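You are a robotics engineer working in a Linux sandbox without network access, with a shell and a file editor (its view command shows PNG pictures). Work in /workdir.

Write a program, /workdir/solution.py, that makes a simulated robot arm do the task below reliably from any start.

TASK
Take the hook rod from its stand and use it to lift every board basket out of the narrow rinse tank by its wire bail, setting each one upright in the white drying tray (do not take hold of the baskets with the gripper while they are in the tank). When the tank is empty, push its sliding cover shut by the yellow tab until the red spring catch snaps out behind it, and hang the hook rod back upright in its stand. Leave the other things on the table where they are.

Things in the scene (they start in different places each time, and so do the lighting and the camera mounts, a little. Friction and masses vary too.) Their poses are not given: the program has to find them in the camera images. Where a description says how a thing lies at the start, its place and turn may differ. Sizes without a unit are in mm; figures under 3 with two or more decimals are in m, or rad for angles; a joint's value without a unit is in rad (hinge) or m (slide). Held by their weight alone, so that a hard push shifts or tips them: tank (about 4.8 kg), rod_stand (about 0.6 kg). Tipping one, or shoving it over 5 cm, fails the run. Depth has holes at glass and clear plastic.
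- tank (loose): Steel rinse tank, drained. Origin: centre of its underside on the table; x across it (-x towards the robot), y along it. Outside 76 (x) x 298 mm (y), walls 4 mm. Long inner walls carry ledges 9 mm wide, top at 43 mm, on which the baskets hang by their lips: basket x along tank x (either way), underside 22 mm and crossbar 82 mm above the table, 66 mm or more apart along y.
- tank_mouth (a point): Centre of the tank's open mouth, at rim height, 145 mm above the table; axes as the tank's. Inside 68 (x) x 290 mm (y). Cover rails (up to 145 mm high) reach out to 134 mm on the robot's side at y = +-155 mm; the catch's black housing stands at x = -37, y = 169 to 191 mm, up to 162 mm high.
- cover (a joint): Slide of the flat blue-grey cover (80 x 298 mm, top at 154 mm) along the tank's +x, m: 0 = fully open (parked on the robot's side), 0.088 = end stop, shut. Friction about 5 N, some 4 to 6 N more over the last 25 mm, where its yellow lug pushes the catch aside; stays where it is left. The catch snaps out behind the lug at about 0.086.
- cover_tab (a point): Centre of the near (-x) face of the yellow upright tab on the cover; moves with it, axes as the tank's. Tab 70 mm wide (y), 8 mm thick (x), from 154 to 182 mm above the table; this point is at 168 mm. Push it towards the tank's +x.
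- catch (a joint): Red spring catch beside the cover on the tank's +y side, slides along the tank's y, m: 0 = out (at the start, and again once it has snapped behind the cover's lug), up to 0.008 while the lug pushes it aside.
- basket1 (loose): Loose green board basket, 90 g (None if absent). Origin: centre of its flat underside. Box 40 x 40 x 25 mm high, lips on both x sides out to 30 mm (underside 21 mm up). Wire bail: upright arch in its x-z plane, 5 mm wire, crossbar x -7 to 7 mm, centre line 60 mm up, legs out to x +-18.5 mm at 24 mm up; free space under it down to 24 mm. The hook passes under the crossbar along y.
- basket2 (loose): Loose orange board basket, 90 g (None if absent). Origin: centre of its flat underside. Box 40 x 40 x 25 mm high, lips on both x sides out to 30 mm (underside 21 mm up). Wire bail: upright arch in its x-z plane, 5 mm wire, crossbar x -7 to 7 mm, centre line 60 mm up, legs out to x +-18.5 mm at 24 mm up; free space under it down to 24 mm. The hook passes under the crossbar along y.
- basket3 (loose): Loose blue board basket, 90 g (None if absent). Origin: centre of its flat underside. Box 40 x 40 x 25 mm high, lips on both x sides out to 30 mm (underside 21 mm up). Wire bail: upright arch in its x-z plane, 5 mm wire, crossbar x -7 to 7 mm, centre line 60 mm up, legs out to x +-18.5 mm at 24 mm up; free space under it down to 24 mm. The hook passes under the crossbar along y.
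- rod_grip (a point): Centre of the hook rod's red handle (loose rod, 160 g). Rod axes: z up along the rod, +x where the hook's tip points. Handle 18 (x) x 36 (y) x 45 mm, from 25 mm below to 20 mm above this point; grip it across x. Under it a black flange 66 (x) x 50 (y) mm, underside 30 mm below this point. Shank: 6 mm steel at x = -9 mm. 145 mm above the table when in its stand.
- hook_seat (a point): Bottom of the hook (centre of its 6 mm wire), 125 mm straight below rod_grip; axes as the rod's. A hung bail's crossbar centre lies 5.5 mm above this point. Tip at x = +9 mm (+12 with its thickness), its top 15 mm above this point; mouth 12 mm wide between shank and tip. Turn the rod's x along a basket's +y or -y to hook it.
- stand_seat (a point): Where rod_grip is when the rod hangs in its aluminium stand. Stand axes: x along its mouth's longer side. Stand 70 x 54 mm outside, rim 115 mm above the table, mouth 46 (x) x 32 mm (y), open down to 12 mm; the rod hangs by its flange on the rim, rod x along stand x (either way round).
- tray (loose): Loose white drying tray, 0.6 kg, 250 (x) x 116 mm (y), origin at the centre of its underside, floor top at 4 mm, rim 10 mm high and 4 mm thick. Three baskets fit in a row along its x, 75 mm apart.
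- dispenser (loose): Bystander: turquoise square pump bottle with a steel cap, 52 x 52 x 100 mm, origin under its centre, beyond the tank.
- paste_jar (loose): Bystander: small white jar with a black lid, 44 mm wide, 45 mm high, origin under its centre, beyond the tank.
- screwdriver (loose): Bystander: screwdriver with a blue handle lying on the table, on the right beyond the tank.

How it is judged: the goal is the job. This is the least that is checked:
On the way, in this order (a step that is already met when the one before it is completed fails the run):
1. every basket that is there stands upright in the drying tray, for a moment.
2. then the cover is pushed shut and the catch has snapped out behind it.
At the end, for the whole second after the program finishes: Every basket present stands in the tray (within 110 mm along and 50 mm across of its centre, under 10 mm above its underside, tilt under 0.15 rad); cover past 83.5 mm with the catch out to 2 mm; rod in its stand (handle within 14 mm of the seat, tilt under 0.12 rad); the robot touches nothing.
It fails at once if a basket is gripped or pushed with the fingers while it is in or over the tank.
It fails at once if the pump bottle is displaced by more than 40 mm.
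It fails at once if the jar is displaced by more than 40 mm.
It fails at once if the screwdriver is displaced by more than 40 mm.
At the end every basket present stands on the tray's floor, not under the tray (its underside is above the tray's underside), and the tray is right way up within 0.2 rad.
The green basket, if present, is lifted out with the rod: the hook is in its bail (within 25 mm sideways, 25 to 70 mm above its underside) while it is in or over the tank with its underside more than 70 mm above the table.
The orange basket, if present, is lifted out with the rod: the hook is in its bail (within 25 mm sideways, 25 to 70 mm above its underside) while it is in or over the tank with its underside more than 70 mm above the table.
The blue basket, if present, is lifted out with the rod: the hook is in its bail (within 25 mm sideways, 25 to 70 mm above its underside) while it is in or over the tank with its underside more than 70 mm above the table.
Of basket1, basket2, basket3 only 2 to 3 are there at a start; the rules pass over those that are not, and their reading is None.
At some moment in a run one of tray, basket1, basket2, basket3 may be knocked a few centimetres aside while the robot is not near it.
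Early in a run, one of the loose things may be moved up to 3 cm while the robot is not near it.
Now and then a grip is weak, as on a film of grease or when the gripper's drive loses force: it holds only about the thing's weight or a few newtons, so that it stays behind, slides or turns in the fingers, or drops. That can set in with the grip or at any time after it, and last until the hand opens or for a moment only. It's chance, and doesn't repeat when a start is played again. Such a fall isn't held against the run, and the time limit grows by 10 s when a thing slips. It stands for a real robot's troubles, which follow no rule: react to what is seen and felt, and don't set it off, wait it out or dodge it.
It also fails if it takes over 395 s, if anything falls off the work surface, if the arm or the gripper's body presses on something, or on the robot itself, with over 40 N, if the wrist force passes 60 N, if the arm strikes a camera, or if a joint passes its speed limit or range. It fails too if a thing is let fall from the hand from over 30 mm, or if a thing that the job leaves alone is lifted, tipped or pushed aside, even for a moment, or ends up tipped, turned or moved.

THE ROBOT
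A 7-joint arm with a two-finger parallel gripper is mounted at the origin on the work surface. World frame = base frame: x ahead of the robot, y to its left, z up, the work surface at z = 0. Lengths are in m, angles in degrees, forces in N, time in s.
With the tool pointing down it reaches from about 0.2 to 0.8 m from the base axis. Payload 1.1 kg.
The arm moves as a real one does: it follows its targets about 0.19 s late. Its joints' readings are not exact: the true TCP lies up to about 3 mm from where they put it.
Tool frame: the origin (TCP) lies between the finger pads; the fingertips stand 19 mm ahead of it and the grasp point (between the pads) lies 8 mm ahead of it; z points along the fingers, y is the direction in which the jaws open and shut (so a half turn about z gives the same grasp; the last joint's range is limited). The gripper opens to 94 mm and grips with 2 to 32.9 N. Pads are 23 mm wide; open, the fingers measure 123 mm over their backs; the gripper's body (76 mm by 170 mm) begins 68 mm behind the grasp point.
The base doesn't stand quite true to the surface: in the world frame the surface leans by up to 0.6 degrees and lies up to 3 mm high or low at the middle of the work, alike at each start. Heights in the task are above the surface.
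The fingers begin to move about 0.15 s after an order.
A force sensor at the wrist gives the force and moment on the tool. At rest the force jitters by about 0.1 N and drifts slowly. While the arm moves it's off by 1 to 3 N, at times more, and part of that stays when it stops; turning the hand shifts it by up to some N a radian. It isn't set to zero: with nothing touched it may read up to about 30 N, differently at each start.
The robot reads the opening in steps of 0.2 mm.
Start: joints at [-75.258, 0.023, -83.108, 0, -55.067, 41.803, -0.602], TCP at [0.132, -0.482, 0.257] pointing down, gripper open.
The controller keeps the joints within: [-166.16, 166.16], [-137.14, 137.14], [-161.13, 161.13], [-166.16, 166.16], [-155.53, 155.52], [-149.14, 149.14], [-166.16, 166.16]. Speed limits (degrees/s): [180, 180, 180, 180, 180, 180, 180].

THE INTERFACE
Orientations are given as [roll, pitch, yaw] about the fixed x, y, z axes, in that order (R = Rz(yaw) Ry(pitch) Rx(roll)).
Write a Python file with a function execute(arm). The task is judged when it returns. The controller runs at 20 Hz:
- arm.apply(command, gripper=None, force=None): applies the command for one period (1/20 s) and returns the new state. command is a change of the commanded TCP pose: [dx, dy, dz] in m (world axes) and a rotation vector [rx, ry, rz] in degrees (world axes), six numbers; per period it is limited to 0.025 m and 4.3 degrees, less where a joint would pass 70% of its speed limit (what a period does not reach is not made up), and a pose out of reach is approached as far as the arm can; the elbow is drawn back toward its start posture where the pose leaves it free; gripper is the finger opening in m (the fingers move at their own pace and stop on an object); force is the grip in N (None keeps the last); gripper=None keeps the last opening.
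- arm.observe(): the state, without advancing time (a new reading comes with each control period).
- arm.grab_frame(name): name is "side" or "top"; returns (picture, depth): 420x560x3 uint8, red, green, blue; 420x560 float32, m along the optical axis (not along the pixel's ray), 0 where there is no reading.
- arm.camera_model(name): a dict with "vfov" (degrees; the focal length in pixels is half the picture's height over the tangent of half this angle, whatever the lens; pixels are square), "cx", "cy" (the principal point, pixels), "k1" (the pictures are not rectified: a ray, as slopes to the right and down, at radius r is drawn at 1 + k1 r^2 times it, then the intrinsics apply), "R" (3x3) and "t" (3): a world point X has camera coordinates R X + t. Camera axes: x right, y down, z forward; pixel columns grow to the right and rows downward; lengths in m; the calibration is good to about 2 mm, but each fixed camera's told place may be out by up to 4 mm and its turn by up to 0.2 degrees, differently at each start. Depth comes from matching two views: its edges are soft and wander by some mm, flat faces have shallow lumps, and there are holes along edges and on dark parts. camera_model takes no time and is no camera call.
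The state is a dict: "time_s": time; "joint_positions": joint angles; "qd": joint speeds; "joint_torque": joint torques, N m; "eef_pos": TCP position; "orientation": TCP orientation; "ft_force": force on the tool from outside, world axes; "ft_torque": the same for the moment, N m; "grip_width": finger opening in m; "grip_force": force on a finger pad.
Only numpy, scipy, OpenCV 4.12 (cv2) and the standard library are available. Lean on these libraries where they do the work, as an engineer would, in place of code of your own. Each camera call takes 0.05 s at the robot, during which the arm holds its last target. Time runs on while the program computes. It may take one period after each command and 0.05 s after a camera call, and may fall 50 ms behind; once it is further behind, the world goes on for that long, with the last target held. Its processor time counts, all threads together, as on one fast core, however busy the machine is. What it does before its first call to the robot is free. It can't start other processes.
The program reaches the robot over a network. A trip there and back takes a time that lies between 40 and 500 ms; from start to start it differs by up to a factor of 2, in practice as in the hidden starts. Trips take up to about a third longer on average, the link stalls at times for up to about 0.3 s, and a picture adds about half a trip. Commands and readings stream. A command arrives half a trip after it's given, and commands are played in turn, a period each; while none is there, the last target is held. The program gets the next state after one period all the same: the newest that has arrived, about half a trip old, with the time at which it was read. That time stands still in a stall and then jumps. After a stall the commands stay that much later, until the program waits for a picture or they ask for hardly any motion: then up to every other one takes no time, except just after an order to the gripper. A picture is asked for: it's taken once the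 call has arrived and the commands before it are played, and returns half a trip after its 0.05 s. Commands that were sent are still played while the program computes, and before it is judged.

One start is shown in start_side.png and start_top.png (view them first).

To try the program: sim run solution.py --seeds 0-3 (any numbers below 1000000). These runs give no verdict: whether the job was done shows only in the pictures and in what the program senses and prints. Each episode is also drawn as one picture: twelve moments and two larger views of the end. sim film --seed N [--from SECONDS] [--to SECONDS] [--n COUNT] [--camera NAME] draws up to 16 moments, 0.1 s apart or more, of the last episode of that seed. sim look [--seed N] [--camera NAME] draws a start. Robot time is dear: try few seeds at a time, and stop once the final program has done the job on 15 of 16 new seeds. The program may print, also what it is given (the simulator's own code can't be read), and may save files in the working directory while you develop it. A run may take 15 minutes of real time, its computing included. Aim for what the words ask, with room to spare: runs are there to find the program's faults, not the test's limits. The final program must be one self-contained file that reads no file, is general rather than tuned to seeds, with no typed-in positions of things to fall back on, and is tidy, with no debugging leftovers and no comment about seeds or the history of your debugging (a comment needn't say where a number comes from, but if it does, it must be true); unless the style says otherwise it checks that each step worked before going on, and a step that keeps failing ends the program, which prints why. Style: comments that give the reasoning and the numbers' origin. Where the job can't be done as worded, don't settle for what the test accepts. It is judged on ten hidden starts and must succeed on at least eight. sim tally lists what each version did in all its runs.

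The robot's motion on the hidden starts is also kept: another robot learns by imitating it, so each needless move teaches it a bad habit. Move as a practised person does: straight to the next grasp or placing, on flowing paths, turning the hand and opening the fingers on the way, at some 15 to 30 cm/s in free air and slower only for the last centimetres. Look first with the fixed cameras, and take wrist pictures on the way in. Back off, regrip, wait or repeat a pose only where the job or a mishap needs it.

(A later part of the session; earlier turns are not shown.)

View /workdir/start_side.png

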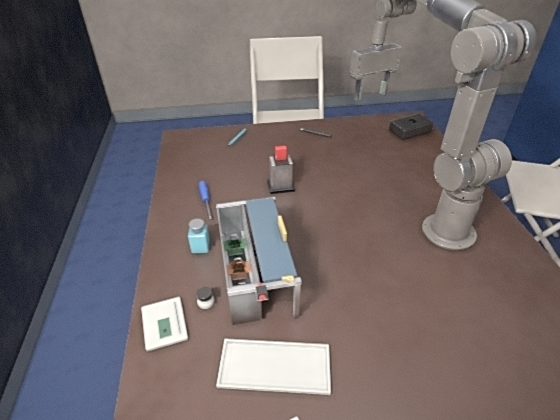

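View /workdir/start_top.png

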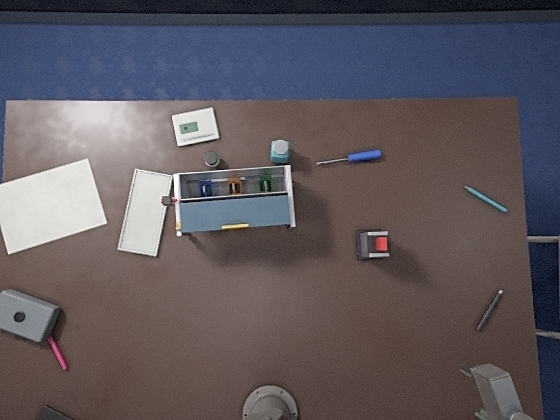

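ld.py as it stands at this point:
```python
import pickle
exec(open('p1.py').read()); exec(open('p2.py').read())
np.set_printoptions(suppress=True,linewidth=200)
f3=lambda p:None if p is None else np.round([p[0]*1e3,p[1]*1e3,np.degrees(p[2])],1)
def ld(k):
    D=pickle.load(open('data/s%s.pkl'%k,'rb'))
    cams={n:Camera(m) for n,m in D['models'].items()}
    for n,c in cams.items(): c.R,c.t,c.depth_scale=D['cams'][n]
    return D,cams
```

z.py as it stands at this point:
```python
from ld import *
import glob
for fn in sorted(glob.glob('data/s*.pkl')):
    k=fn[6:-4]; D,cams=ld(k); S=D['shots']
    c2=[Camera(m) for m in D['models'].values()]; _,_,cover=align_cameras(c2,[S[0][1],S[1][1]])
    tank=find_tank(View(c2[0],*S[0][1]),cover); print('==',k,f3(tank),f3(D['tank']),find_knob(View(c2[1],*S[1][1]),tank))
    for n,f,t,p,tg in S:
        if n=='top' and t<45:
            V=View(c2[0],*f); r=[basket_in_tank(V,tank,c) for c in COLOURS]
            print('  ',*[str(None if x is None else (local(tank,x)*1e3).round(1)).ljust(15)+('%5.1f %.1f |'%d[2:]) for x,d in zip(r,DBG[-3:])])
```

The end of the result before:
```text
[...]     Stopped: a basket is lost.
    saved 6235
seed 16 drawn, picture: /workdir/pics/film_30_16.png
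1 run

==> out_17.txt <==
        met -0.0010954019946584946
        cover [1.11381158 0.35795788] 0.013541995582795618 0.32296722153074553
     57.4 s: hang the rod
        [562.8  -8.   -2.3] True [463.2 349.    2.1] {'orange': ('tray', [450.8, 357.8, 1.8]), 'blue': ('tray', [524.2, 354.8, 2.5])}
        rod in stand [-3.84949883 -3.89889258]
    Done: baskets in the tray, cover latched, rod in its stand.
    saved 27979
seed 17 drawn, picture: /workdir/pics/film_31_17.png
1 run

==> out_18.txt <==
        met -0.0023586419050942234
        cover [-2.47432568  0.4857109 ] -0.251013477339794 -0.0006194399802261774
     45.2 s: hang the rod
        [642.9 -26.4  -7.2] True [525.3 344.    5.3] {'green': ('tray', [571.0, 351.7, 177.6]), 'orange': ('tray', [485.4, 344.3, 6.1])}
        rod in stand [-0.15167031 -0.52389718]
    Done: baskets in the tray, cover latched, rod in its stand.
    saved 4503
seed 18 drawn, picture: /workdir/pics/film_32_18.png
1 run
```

```bash
cd /workdir; cat out_1[5-8].txt | cut -c1-190
```

View /workdir/pics/film_29_15.png

```text
seed 15: ran (81.03 s, 1.27 s of it while the program computed)
  peaks (forces smoothed over 0.04 s; joint_speed as a share of its limit): {'wrist_N': 8.62, 'joint_speed': 0.45}
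  printed:
      0.9 s: take the rod
    !! firm 5.67
        facing 0.273 0.37
        rod [ 0.37  1.58 -1.36  0.  ] [ 0.37  1.58 -1.36  0.  ] False
        [661.8  -2.4  -7.6] True [552.7 447.    7.4] {'green': ('tank', [672.3, 82.7, -7.6]), 'orange': ('tank', [646.4, -89.6, -7.6])}
      9.2 s: hook the orange basket
        rod [ 0.27  1.4   4.21 -6.  ] [0.27 1.4  0.89 0.  ] False
        [661.8  -2.4  -7.6] True [552.7 446.8   7.3] {'green': ('tank', [672.2, 82.7, -7.6]), 'orange': ('hook', [646.4, -89.6, -7.6])}
     17.7 s: set the orange basket down
    !! sabotage 17.9
    !! WEAK 18.34 2.0 [ 0.597  0.452  0.338  3.271 -0.002]
        rod [0.29 1.42 0.89 0.  ] [0.29 1.42 0.89 0.  ] False
        [661.8  -2.4  -7.6] True [552.7 446.8   7.3] {'green': ('tank', [672.1, 82.5, -7.6]), 'orange': ('hook', [646.4, -89.6, -7.6])}
     20.1 s: set the orange basket down
        rod [ 0.41 -1.43  2.01  0.  ] [ 0.41 -1.43  2.01  0.  ] False
        [661.8  -2.4  -7.6] False [552.7 446.8   7.3] {'green': ('tank', [672.2, 82.8, -7.6]), 'orange': ('unseen', [597.3, 452.5, 187.3])}
     25.1 s: re-seat the rod
        [661.8  -2.4  -7.6] True [552.8 446.9   7.2] {'green': ('tank', [672.1, 82.7, -7.6]), 'orange': ('tray', [655.2, 430.5, 3.9])}
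        [661.8  -2.4  -7.6] True [552.8 446.8   7.2] {'green': ('tank', [672.2, 82.6, -7.6]), 'orange': ('tray', [655.1, 430.5, 4.5])}
     35.1 s: take the rod
    !! firm 39.48
        facing 0.27 0.38
        rod [0.38 1.59 0.09 0.  ] [0.38 1.59 0.09 0.  ] False
        [661.8  -2.4  -7.6] True [552.8 446.9   7.2] {'green': ('tank', [672.1, 82.7, -7.6]), 'orange': ('tray', [655.1, 430.5, 3.7])}
     42.8 s: hook the green basket
        rod [0.26 0.   3.4  0.  ] [0.26 0.   3.4  0.  ] False
        [661.8  -2.4  -7.6] True [552.9 446.    7.4] {'green': ('hook', [672.1, 82.7, -7.6]), 'orange': ('tray', [655.2, 430.5, 7.0])}
     50.9 s: set the green basket down
        rod [ 0.32  1.48 -3.61  0.  ] [ 0.32  1.48 -3.61  0.  ] False
        [661.8  -2.4  -7.6] True [552.8 446.8   7.2] {'green': ('tray', [504.5, 447.7, 13.6]), 'orange': ('tray', [655.3, 430.6, 5.1])}
     56.9 s: shut the cover
        met -0.004278908468279996
        cover [-12.06269411   0.448894  ] 12.021075976182484 5.889784044092295
     63.8 s: shut the cover
        met -0.004050078297525664
        cover [-11.76516783   1.71104265] 11.81579302270024 4.5960004064212745
     69.1 s: shut the cover
        met -0.005481730418717405
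        cover [-10.39609501   1.37833529] 9.61921188340956 6.361192659320891
     74.3 s: shut the cover
        met -0.004815914750167065
        cover [-10.07878197   2.55788588] 8.407603443990427 6.936787727870125
    Stopped: could not shut the cover in 4 tries.
    saved 3008
seed 15 drawn, picture: /workdir/pics/film_29_15.png
1 run
seed 16: ran (60.62 s, 1.21 s of it while the program computed)
  peaks (forces smoothed over 0.04 s; joint_speed as a share of its limit): {'wrist_N': 2.92, 'joint_speed': 0.36}
  printed:
      1.1 s: take the rod
    !! firm 7.81
        facing 0.386 0.522
        rod [ 0.52  0.   -3.48  0.  ] [ 0.52  0.   -3.48  0.  ] False
        [ 564.2 -110.6   -2.6] True [ 416.1 -452.8    4.3] {'green': ('tank', [558.2, -203.3, -2.6]), 'orange': ('tank', [568.5, -14.6, -2.6])}
     11.5 s: hook the orange basket
        rod [ 0.43 -1.73 -3.38  0.  ] [ 0.43 -1.73 -3.38  0.  ] False
        [ 564.2 -110.6   -2.6] True [ 416.  -452.5    4.4] {'green': ('tank', [558.3, -203.2, -2.6]), 'orange': ('hook', [568.5, -14.6, -2.6])}
     19.4 s: set the orange basket down
        rod [ 0.45 -1.71 -3.24  0.  ] [ 0.45 -1.71 -3.24  0.  ] False
        outside orange [0.8077 0.6846 0.7039] 0.0 0.95
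        [ 564.2 -111.6   -2.8] True [ 416.6 -452.4    4.5] {'green': ('tank', [558.7, -202.5, -2.8]), 'orange': ('toppled', [807.7, 684.6, 40.3])}
     24.0 s: hook the green basket
    !! sabotage 24.175
    !! WEAK 24.63 2.0 [ 0.484 -0.368  0.318  3.096 -0.003]
        rod [ 0.44 -3.27 -3.04  0.  ] [ 0.44 -3.27 -3.04  0.  ] False
        outside orange [0.8194 0.5823 0.0513] 0.0 0.93
        [ 564.2 -111.6   -2.8] False [ 416.6 -452.4    4.5] {'green': ('tank', [558.2, -203.4, -2.8]), 'orange': ('toppled', [819.4, 582.3, 2.9])}
     26.5 s: re-seat the rod
        outside orange [ 0.4599 -0.4556  1.5767] 0.79 0.02
        [ 564.2 -111.6   -2.8] True [ 416.1 -452.8    4.3] {'green': ('tank', [558.3, -203.5, -2.8]), 'orange': ('tray', [459.9, -455.6, 90.3])}
     34.1 s: take the rod
    !! firm 36.42
    !! WEAK 36.61 12.9 [ 0.491  0.343  0.148  3.961 -0.003]
    weak at grip 36.6083 12.887194454669952
     36.6 s: take the rod
    !! firm 39.33
        facing 0.379 0.551
        rod [ 0.55  1.42 -4.52  0.  ] [ 0.55  1.42 -4.52  0.  ] False
        outside orange [ 0.4625 -0.4519  3.0025] 0.68 0.01
        [ 564.2 -111.6   -2.8] True [ 416.  -452.8    4.3] {'green': ('tank', [558.1, -203.4, -2.8]), 'orange': ('tray', [462.5, -451.9, 172.0])}
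        rod [ 0.54 -1.42 -7.07  0.  ] [ 0.54 -1.42 -7.07  0.  ] False
        outside orange [ 0.4598 -0.4556  1.5605] 0.74 0.02
        [ 564.2 -111.6   -2.8] True [ 416.1 -452.8    4.3] {'green': ('tank', [558.3, -203.4, -2.8]), 'orange': ('tray', [459.8, -455.6, 89.4])}
     45.7 s: hook the green basket
        rod [ 0.41 -1.73 -6.88  0.  ] [ 0.41 -1.73 -6.88  0.  ] False
        on hook [np.int64(43), np.int64(0), np.int64(0)]
        outside orange [ 0.4618 -0.4521  3.2065] 0.72 0.02
        [ 564.2 -111.6   -2.8] True [ 416.  -452.6    4.2] {'green': ('hook', [558.3, -203.4, -2.8]), 'orange': ('tray', [461.8, -452.1, 183.7])}
     53.2 s: set the green basket down
        rod [ 0.37  0.   -1.32  0.  ] [ 0.37  0.   -1.32  0.  ] False
        outside green [ 0.3707 -0.4603  0.1248] 0.75 0.7
        outside orange [ 0.4625 -0.4517  3.0147] 0.72 0.01
        [ 564.2 -111.6   -2.8] True [ 416.  -452.8    4.3] {'green': ('toppled', [370.7, -460.3, 7.1]), 'orange': ('tray', [462.5, -451.7, 172.7])}
    Stopped: a basket is lost.
    saved 6235
seed 16 drawn, picture: /workdir/pics/film_30_16.png
1 run
seed 17: ran (65.22 s, 1.23 s of it while the program computed)
  peaks (forces smoothed over 0.04 s; joint_speed as a share of its limit): {'wrist_N': 10.15, 'joint_speed': 0.5}
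  printed:
      0.8 s: take the rod
    !! firm 5.43
        facing 0.241 0.324
        rod [ 0.32 -1.59  1.4   0.  ] [ 0.32 -1.59  1.4   0.  ] False
        [563.1  -7.   -2.1] True [463.2 349.    2.1] {'orange': ('tank', [557.5, -106.7, -2.1]), 'blue': ('tank', [563.2, -3.9, -2.1])}
      8.4 s: hook the orange basket
    !! sabotage 11.7583
    !! WEAK 12.1 1.9 [ 0.557 -0.111  0.209  3.105  0.003]
        rod [0.29 1.35 0.09 0.  ] [0.29 1.35 0.09 0.  ] False
        [562.8  -8.   -2.3] True [463.2 348.2   1.6] {'orange': ('hook', [557.5, -106.7, -2.1]), 'blue': ('tank', [562.9, -3.9, -2.3])}
     16.1 s: set the orange basket down
        rod [0.39 0.   0.   0.  ] [0.39 0.   0.   0.  ] False
        [562.8  -8.   -2.3] False [463.2 348.2   1.6] {'orange': ('unseen', [508.2, 349.5, 181.6]), 'blue': ('tank', [563.0, -3.9, -2.3])}
     20.4 s: re-seat the rod
        [562.8  -8.   -2.3] True [463.2 349.    2.1] {'orange': ('tray', [511.5, 349.3, 179.7]), 'blue': ('tank', [563.1, -3.9, -2.3])}
        [562.8  -8.   -2.3] True [463.2 349.    2.1] {'orange': ('tray', [511.6, 349.3, 179.9]), 'blue': ('tank', [563.0, -3.9, -2.3])}
     30.3 s: take the rod
    !! firm 34.57
        facing 0.236 0.298
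        rod [ 0.3  -3.18  1.33  0.  ] [ 0.3  -3.18  1.33  0.  ] False
        [562.8  -8.   -2.3] True [463.2 349.    2.1] {'orange': ('tray', [450.7, 357.5, 1.1]), 'blue': ('tank', [563.2, -3.9, -2.3])}
     37.6 s: hook the blue basket
        rod [0.33 0.   0.   0.  ] [0.33 0.   0.   0.  ] False
        [562.8  -8.   -2.3] True [463.1 348.3   1.6] {'orange': ('tray', [450.8, 357.9, 1.0]), 'blue': ('hook', [563.2, -3.9, -2.3])}
     45.0 s: set the blue basket down
        rod [ 0.3  -4.43 -0.38  0.  ] [ 0.3  -4.43 -0.38  0.  ] False
        [562.8  -8.   -2.3] True [463.2 349.    2.1] {'orange': ('tray', [450.9, 357.7, 1.4]), 'blue': ('tray', [524.2, 354.9, 2.2])}
     50.6 s: shut the cover
        met -0.0010954019946584946
        cover [1.11381158 0.35795788] 0.013541995582795618 0.32296722153074553
     57.4 s: hang the rod
        [562.8  -8.   -2.3] True [463.2 349.    2.1] {'orange': ('tray', [450.8, 357.8, 1.8]), 'blue': ('tray', [524.2, 354.8, 2.5])}
        rod in stand [-3.84949883 -3.89889258]
    Done: baskets in the tray, cover latched, rod in its stand.
    saved 27979
seed 17 drawn, picture: /workdir/pics/film_31_17.png
1 run
seed 18: ran (53.77 s, 0.93 s of it while the program computed)
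  peaks (forces smoothed over 0.04 s; joint_speed as a share of its limit): {'wrist_N': 9.96, 'joint_speed': 0.37}
  printed:
      1.1 s: take the rod
    !! firm 6.1
        facing 0.244 0.258
        facing 0.247 0.359
        rod [ 0.36 -7.2   2.25  0.  ] [ 0.36 -7.2   2.25  0.  ] False
        [643.2 -26.4  -7.2] True [525.3 344.    5.3] {'green': ('tank', [648.3, 27.9, -7.2]), 'orange': ('tank', [631.7, -110.3, -7.2])}
     11.7 s: hook the green basket
        rod [ 0.22  1.34  2.8  -3.  ] [0.21 1.34 0.97 0.  ] False
        [643.2 -26.4  -7.2] True [525.4 343.7   5.1] {'green': ('hook', [648.3, 27.9, -7.2]), 'orange': ('tank', [632.3, -110.7, -7.2])}
     19.2 s: set the green basket down
        rod [0.31 1.4  0.02 0.  ] [0.31 1.4  0.02 0.  ] False
        [643.2 -26.4  -7.2] False [525.4 343.7   5.1] {'green': ('unseen', [570.2, 347.6, 185.1]), 'orange': ('tank', [631.9, -110.6, -7.2])}
     23.9 s: hook the orange basket
        rod [ 0.28  1.34  3.87 -3.  ] [0.27 1.34 1.08 0.  ] False
        outside green [0.5713 0.3513 3.1137] 0.93 0.51
        [643.2 -26.4  -7.2] True [525.3 343.8   5.4] {'green': ('tray', [571.3, 351.3, 178.4]), 'orange': ('hook', [631.9, -110.6, -7.2])}
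     32.5 s: set the orange basket down
        rod [ 0.4   1.48 -1.15  0.  ] [ 0.4   1.48 -1.15  0.  ] False
        [643.2 -26.4  -7.2] True [525.3 344.    5.3] {'green': ('tray', [571.0, 351.7, -2.6]), 'orange': ('tray', [485.3, 344.4, 6.2])}
     38.2 s: shut the cover
    !! sabotage 40.7083
    !! WEAK 41.16 2.8 [ 0.538 -0.014  0.198  1.445 -0.002]
        met -0.0023586419050942234
        cover [-2.47432568  0.4857109 ] -0.251013477339794 -0.0006194399802261774
     45.2 s: hang the rod
        [642.9 -26.4  -7.2] True [525.3 344.    5.3] {'green': ('tray', [571.0, 351.7, 177.6]), 'orange': ('tray', [485.4, 344.3, 6.1])}
        rod in stand [-0.15167031 -0.52389718]
    Done: baskets in the tray, cover latched, rod in its stand.
    saved 4503
seed 18 drawn, picture: /workdir/pics/film_32_18.png
1 run
```

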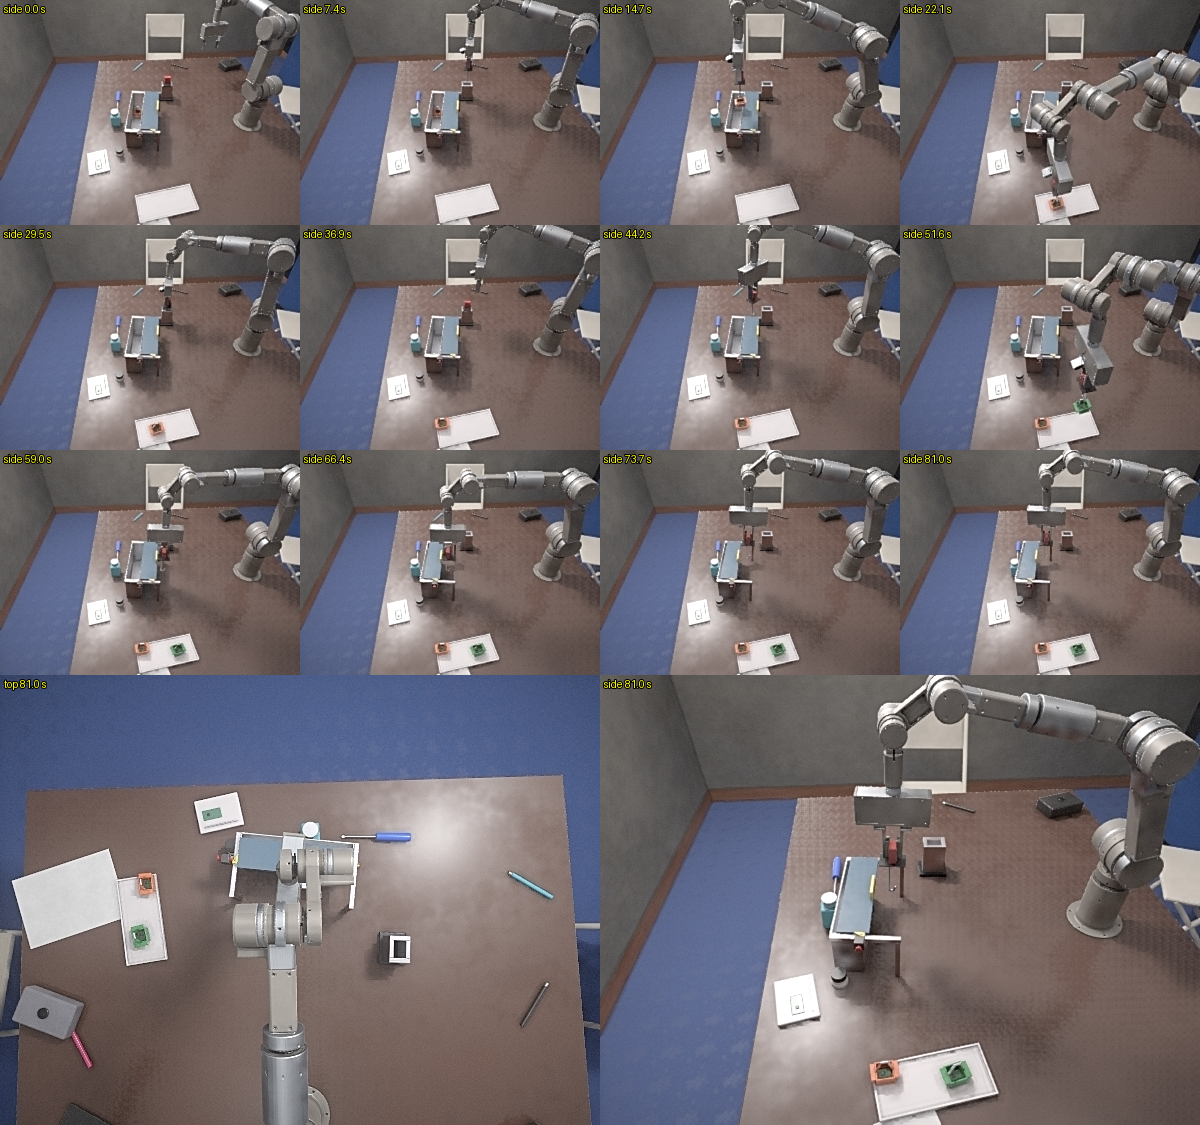

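```bash
cd /workdir; cat > z.py <<'E'
from ld import *
for k,t0,t1,tank in ((3008,59,67.5,np.array([.6618,-.0024,np.radians(-7.6)])),(4503,41,44,None),(27979,53.5,56,None)):
  D,cams=ld(k); tank=D['tank'] if tank is None else tank
  for tg,p,s in D['log'][::3]:
    if t0<s['time_s']<t1: print(round(s['time_s'],2),(local(tank,tg)[0]*1e3+161).round(1),(local(tank,p)[0]*1e3+161).round(1),round(p[2]*1e3,1),(s['ft_force']@rot_z(tank[2])).round(1),s['grip_width'])
  print()
E
python3 z.py; sim film --seed 15 --from 60.5 --to 63 --n 4 --camera side;  cp $(ls -t pics/part* | head -1) pics/a.png; python3 -c "
import cv2,numpy as np
im=cv2.imread('pics/a.png')
t=[cv2.resize(im[r*450+190:r*450+320,c*600+210:c*600+330],None,fx=6,fy=6,interpolation=cv2.INTER_CUBIC) for r in range(2) for c in range(2)]
cv2.imwrite('pics/z_side.png',np.vstack([np.hstack(t[:2]),np.hstack(t[2:])]))"
```

View /workdir/pics/z_side.png

```text
59.01 45.1 10.1 196.4 [-6.9 -2.1  2.1] 0.0178
59.1 51.4 13.7 196.4 [-6.4 -1.6  1.6] 0.0178
59.33 56.0 27.4 197.2 [-6.1 -2.3  2. ] 0.0178
59.49 58.6 34.9 197.8 [-6.8 -2.6  2.2] 0.0178
59.62 60.9 41.9 198.1 [-6.1 -2.9  2.3] 0.0178
59.74 63.9 49.3 198.3 [-6.6 -2.6  1.7] 0.0178
59.93 66.9 49.6 198.3 [-6.4 -2.4  1.7] 0.0178
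60.05 69.9 57.2 198.3 [-6.3 -3.   1.9] 0.0178
60.22 72.9 58.8 198.3 [-8.3 -2.   3.9] 0.0178
60.39 75.9 61.6 198.4 [-10.   -2.2   4.1] 0.0178
60.52 78.9 64.0 198.4 [-9.7 -2.5  4.2] 0.0178
60.67 81.9 67.0 198.4 [-9.3 -2.8  3.7] 0.0178
60.79 84.7 69.5 198.4 [-8.6 -2.8  3. ] 0.0178
60.98 86.4 73.6 198.4 [-8.8 -2.7  4. ] 0.0178
61.14 86.7 76.1 198.4 [-9.  -2.7  3.3] 0.0178
61.24 86.7 79.2 198.4 [-9.3 -2.6  3.7] 0.0178
61.44 86.7 81.5 198.4 [-8.6 -2.5  3.4] 0.0178
61.58 86.6 84.2 198.4 [-8.5 -2.3  3.9] 0.0178
61.64 83.8 85.2 198.4 [-8.7 -2.2  4. ] 0.0178
61.78 75.3 85.2 198.3 [-9.2 -2.2  3.8] 0.0178
61.98 69.0 85.3 198.4 [-8.9 -2.2  3.6] 0.0178
62.14 68.0 85.4 198.4 [-8.8 -2.2  3.7] 0.0178
62.29 68.0 85.3 198.4 [-5.1 -1.7  2. ] 0.0178
62.48 68.0 82.2 203.2 [-2.1 -2.3  3. ] 0.0178
62.62 68.0 70.9 216.8 [-2.5 -2.2  1.9] 0.0178
63.96 68.0 68.1 288.0 [-1.3 -2.1  2.7] 0.0178
64.09 68.0 68.1 288.0 [-1.1 -2.1  2.7] 0.0178
64.26 68.0 68.1 288.0 [-1.3 -2.1  2.7] 0.0178
64.4 68.0 68.0 288.7 [-1.1 -2.1  2.9] 0.0178
64.55 67.9 67.4 297.4 [-0.9 -2.3  1.8] 0.0178
64.7 67.9 68.3 313.4 [-1.9 -2.7  3.8] 0.0178
64.84 68.6 68.7 319.1 [-1.  -2.4  3.9] 0.0178
64.97 72.5 68.6 303.6 [-2.  -2.4  2.3] 0.0178
65.11 79.5 67.4 281.3 [-1.6 -1.5  2.6] 0.0178
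65.31 86.2 67.7 244.6 [-1.6 -1.9  2.6] 0.0178
65.46 90.5 68.9 219.0 [-1.9 -2.9  2.3] 0.0178
65.56 93.6 71.7 206.0 [-2.1 -2.   3.2] 0.0178
65.76 96.6 75.2 197.1 [-0.7 -2.4  3.2] 0.0178
65.82 99.6 82.2 195.5 [-0.9 -1.9  3.3] 0.0178
66.03 101.7 85.4 196.7 [-10.4  -2.4   4.3] 0.0178
66.15 101.8 87.2 196.2 [-9.5 -2.4  4.3] 0.0178
66.35 101.2 90.8 196.1 [-8.7 -2.9  3.8] 0.0178
66.51 101.2 94.1 196.0 [-9.  -3.8  3.3] 0.0178
66.65 101.2 96.1 196.0 [-8.6 -3.6  3.4] 0.0178
66.81 100.8 96.3 196.0 [-8.7 -3.4  3.2] 0.0178
66.96 95.9 96.3 196.0 [-8.5 -3.5  3.2] 0.0178
67.11 86.3 96.3 196.0 [-8.6 -3.4  3.3] 0.0178
67.24 80.7 96.3 196.0 [-8.7 -3.4  3.4] 0.0178
67.39 80.0 96.3 196.0 [-7.5 -3.3  2.6] 0.0178

41.06 67.3 52.2 198.2 [-8.5 -9.2 -1.7] 0.0178
41.19 70.3 56.8 198.3 [-6.7 -8.8 -0.7] 0.02
41.34 73.3 61.2 199.5 [-6.9 -8.9 -0.2] 0.024200000000000003
41.5 76.3 63.0 199.0 [-8.7 -8.6  1.1] 0.024800000000000003
41.61 79.3 64.8 198.7 [-9.7 -9.   2.5] 0.024800000000000003
41.81 82.3 67.6 198.5 [-11.5  -8.9   3.2] 0.024800000000000003
41.96 85.3 70.2 198.5 [-11.9  -8.5   3.4] 0.024800000000000003
42.01 87.8 71.0 198.5 [-12.2  -8.9   3.4] 0.024800000000000003
42.21 88.8 73.7 198.5 [-13.1  -8.8   4.9] 0.024800000000000003
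42.42 88.9 79.0 198.5 [-10.4  -9.1   2. ] 0.024800000000000003
42.54 88.9 82.7 198.5 [-9.9 -8.6  2.1] 0.024800000000000003
42.71 88.9 87.0 198.4 [-5.9 -8.7 -1. ] 0.024800000000000003
42.85 88.5 89.4 198.4 [-6.2 -8.8 -0.3] 0.024800000000000003
43.02 83.6 89.6 198.5 [-6.4 -8.9 -0.4] 0.025
43.17 74.1 89.6 198.5 [-6.3 -8.8 -0.5] 0.025
43.27 68.8 89.6 198.5 [-6.4 -8.9 -0.4] 0.025
43.42 68.3 89.6 198.5 [-6.4 -8.8 -0.4] 0.025
43.6 68.3 88.4 198.1 [-4.6 -9.  -1.7] 0.0206
43.67 68.3 81.7 198.7 [-3.4 -8.8 -1.6] 0.018000000000000002
43.82 68.3 75.4 205.3 [-3.2 -9.2 -0.6] 0.018000000000000002

53.55 69.7 59.3 198.3 [ 7.5  1.5 -6.4] 0.018000000000000002
53.64 72.7 61.4 198.3 [ 5.3  2.2 -4.8] 0.0178
53.79 75.7 62.8 198.5 [ 3.8  3.  -3.8] 0.0178
53.98 78.7 66.3 198.5 [ 3.2  3.1 -2.8] 0.0178
54.14 81.7 68.7 198.5 [ 2.4  3.1 -2.9] 0.0178
54.27 84.7 71.1 198.4 [ 1.6  2.6 -2.6] 0.0178
54.44 87.6 74.8 198.4 [ 4.8  2.9 -5.1] 0.0178
54.58 89.5 79.2 198.3 [ 5.6  1.9 -5.6] 0.0178
54.73 89.9 84.1 198.5 [ 9.9  2.2 -6.4] 0.0178
54.88 89.9 86.4 198.8 [ 7.7  2.  -5.1] 0.0178
55.04 89.9 88.9 198.8 [ 6.  2. -4.] 0.0178
55.15 89.9 89.0 198.5 [ 5.4  2.2 -3.8] 0.0178
55.35 88.6 89.0 198.4 [ 4.8  2.2 -3.5] 0.0178
55.48 81.5 89.0 198.4 [ 4.9  2.3 -3.5] 0.0178
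55.64 72.0 89.0 198.4 [ 4.6  2.4 -3.6] 0.0178
55.79 68.2 89.1 198.5 [ 6.5  1.7 -6.8] 0.0178
55.95 68.0 88.8 198.9 [12.9  2.3 -6.2] 0.0178

picture: /workdir/pics/part_5_15.png
```

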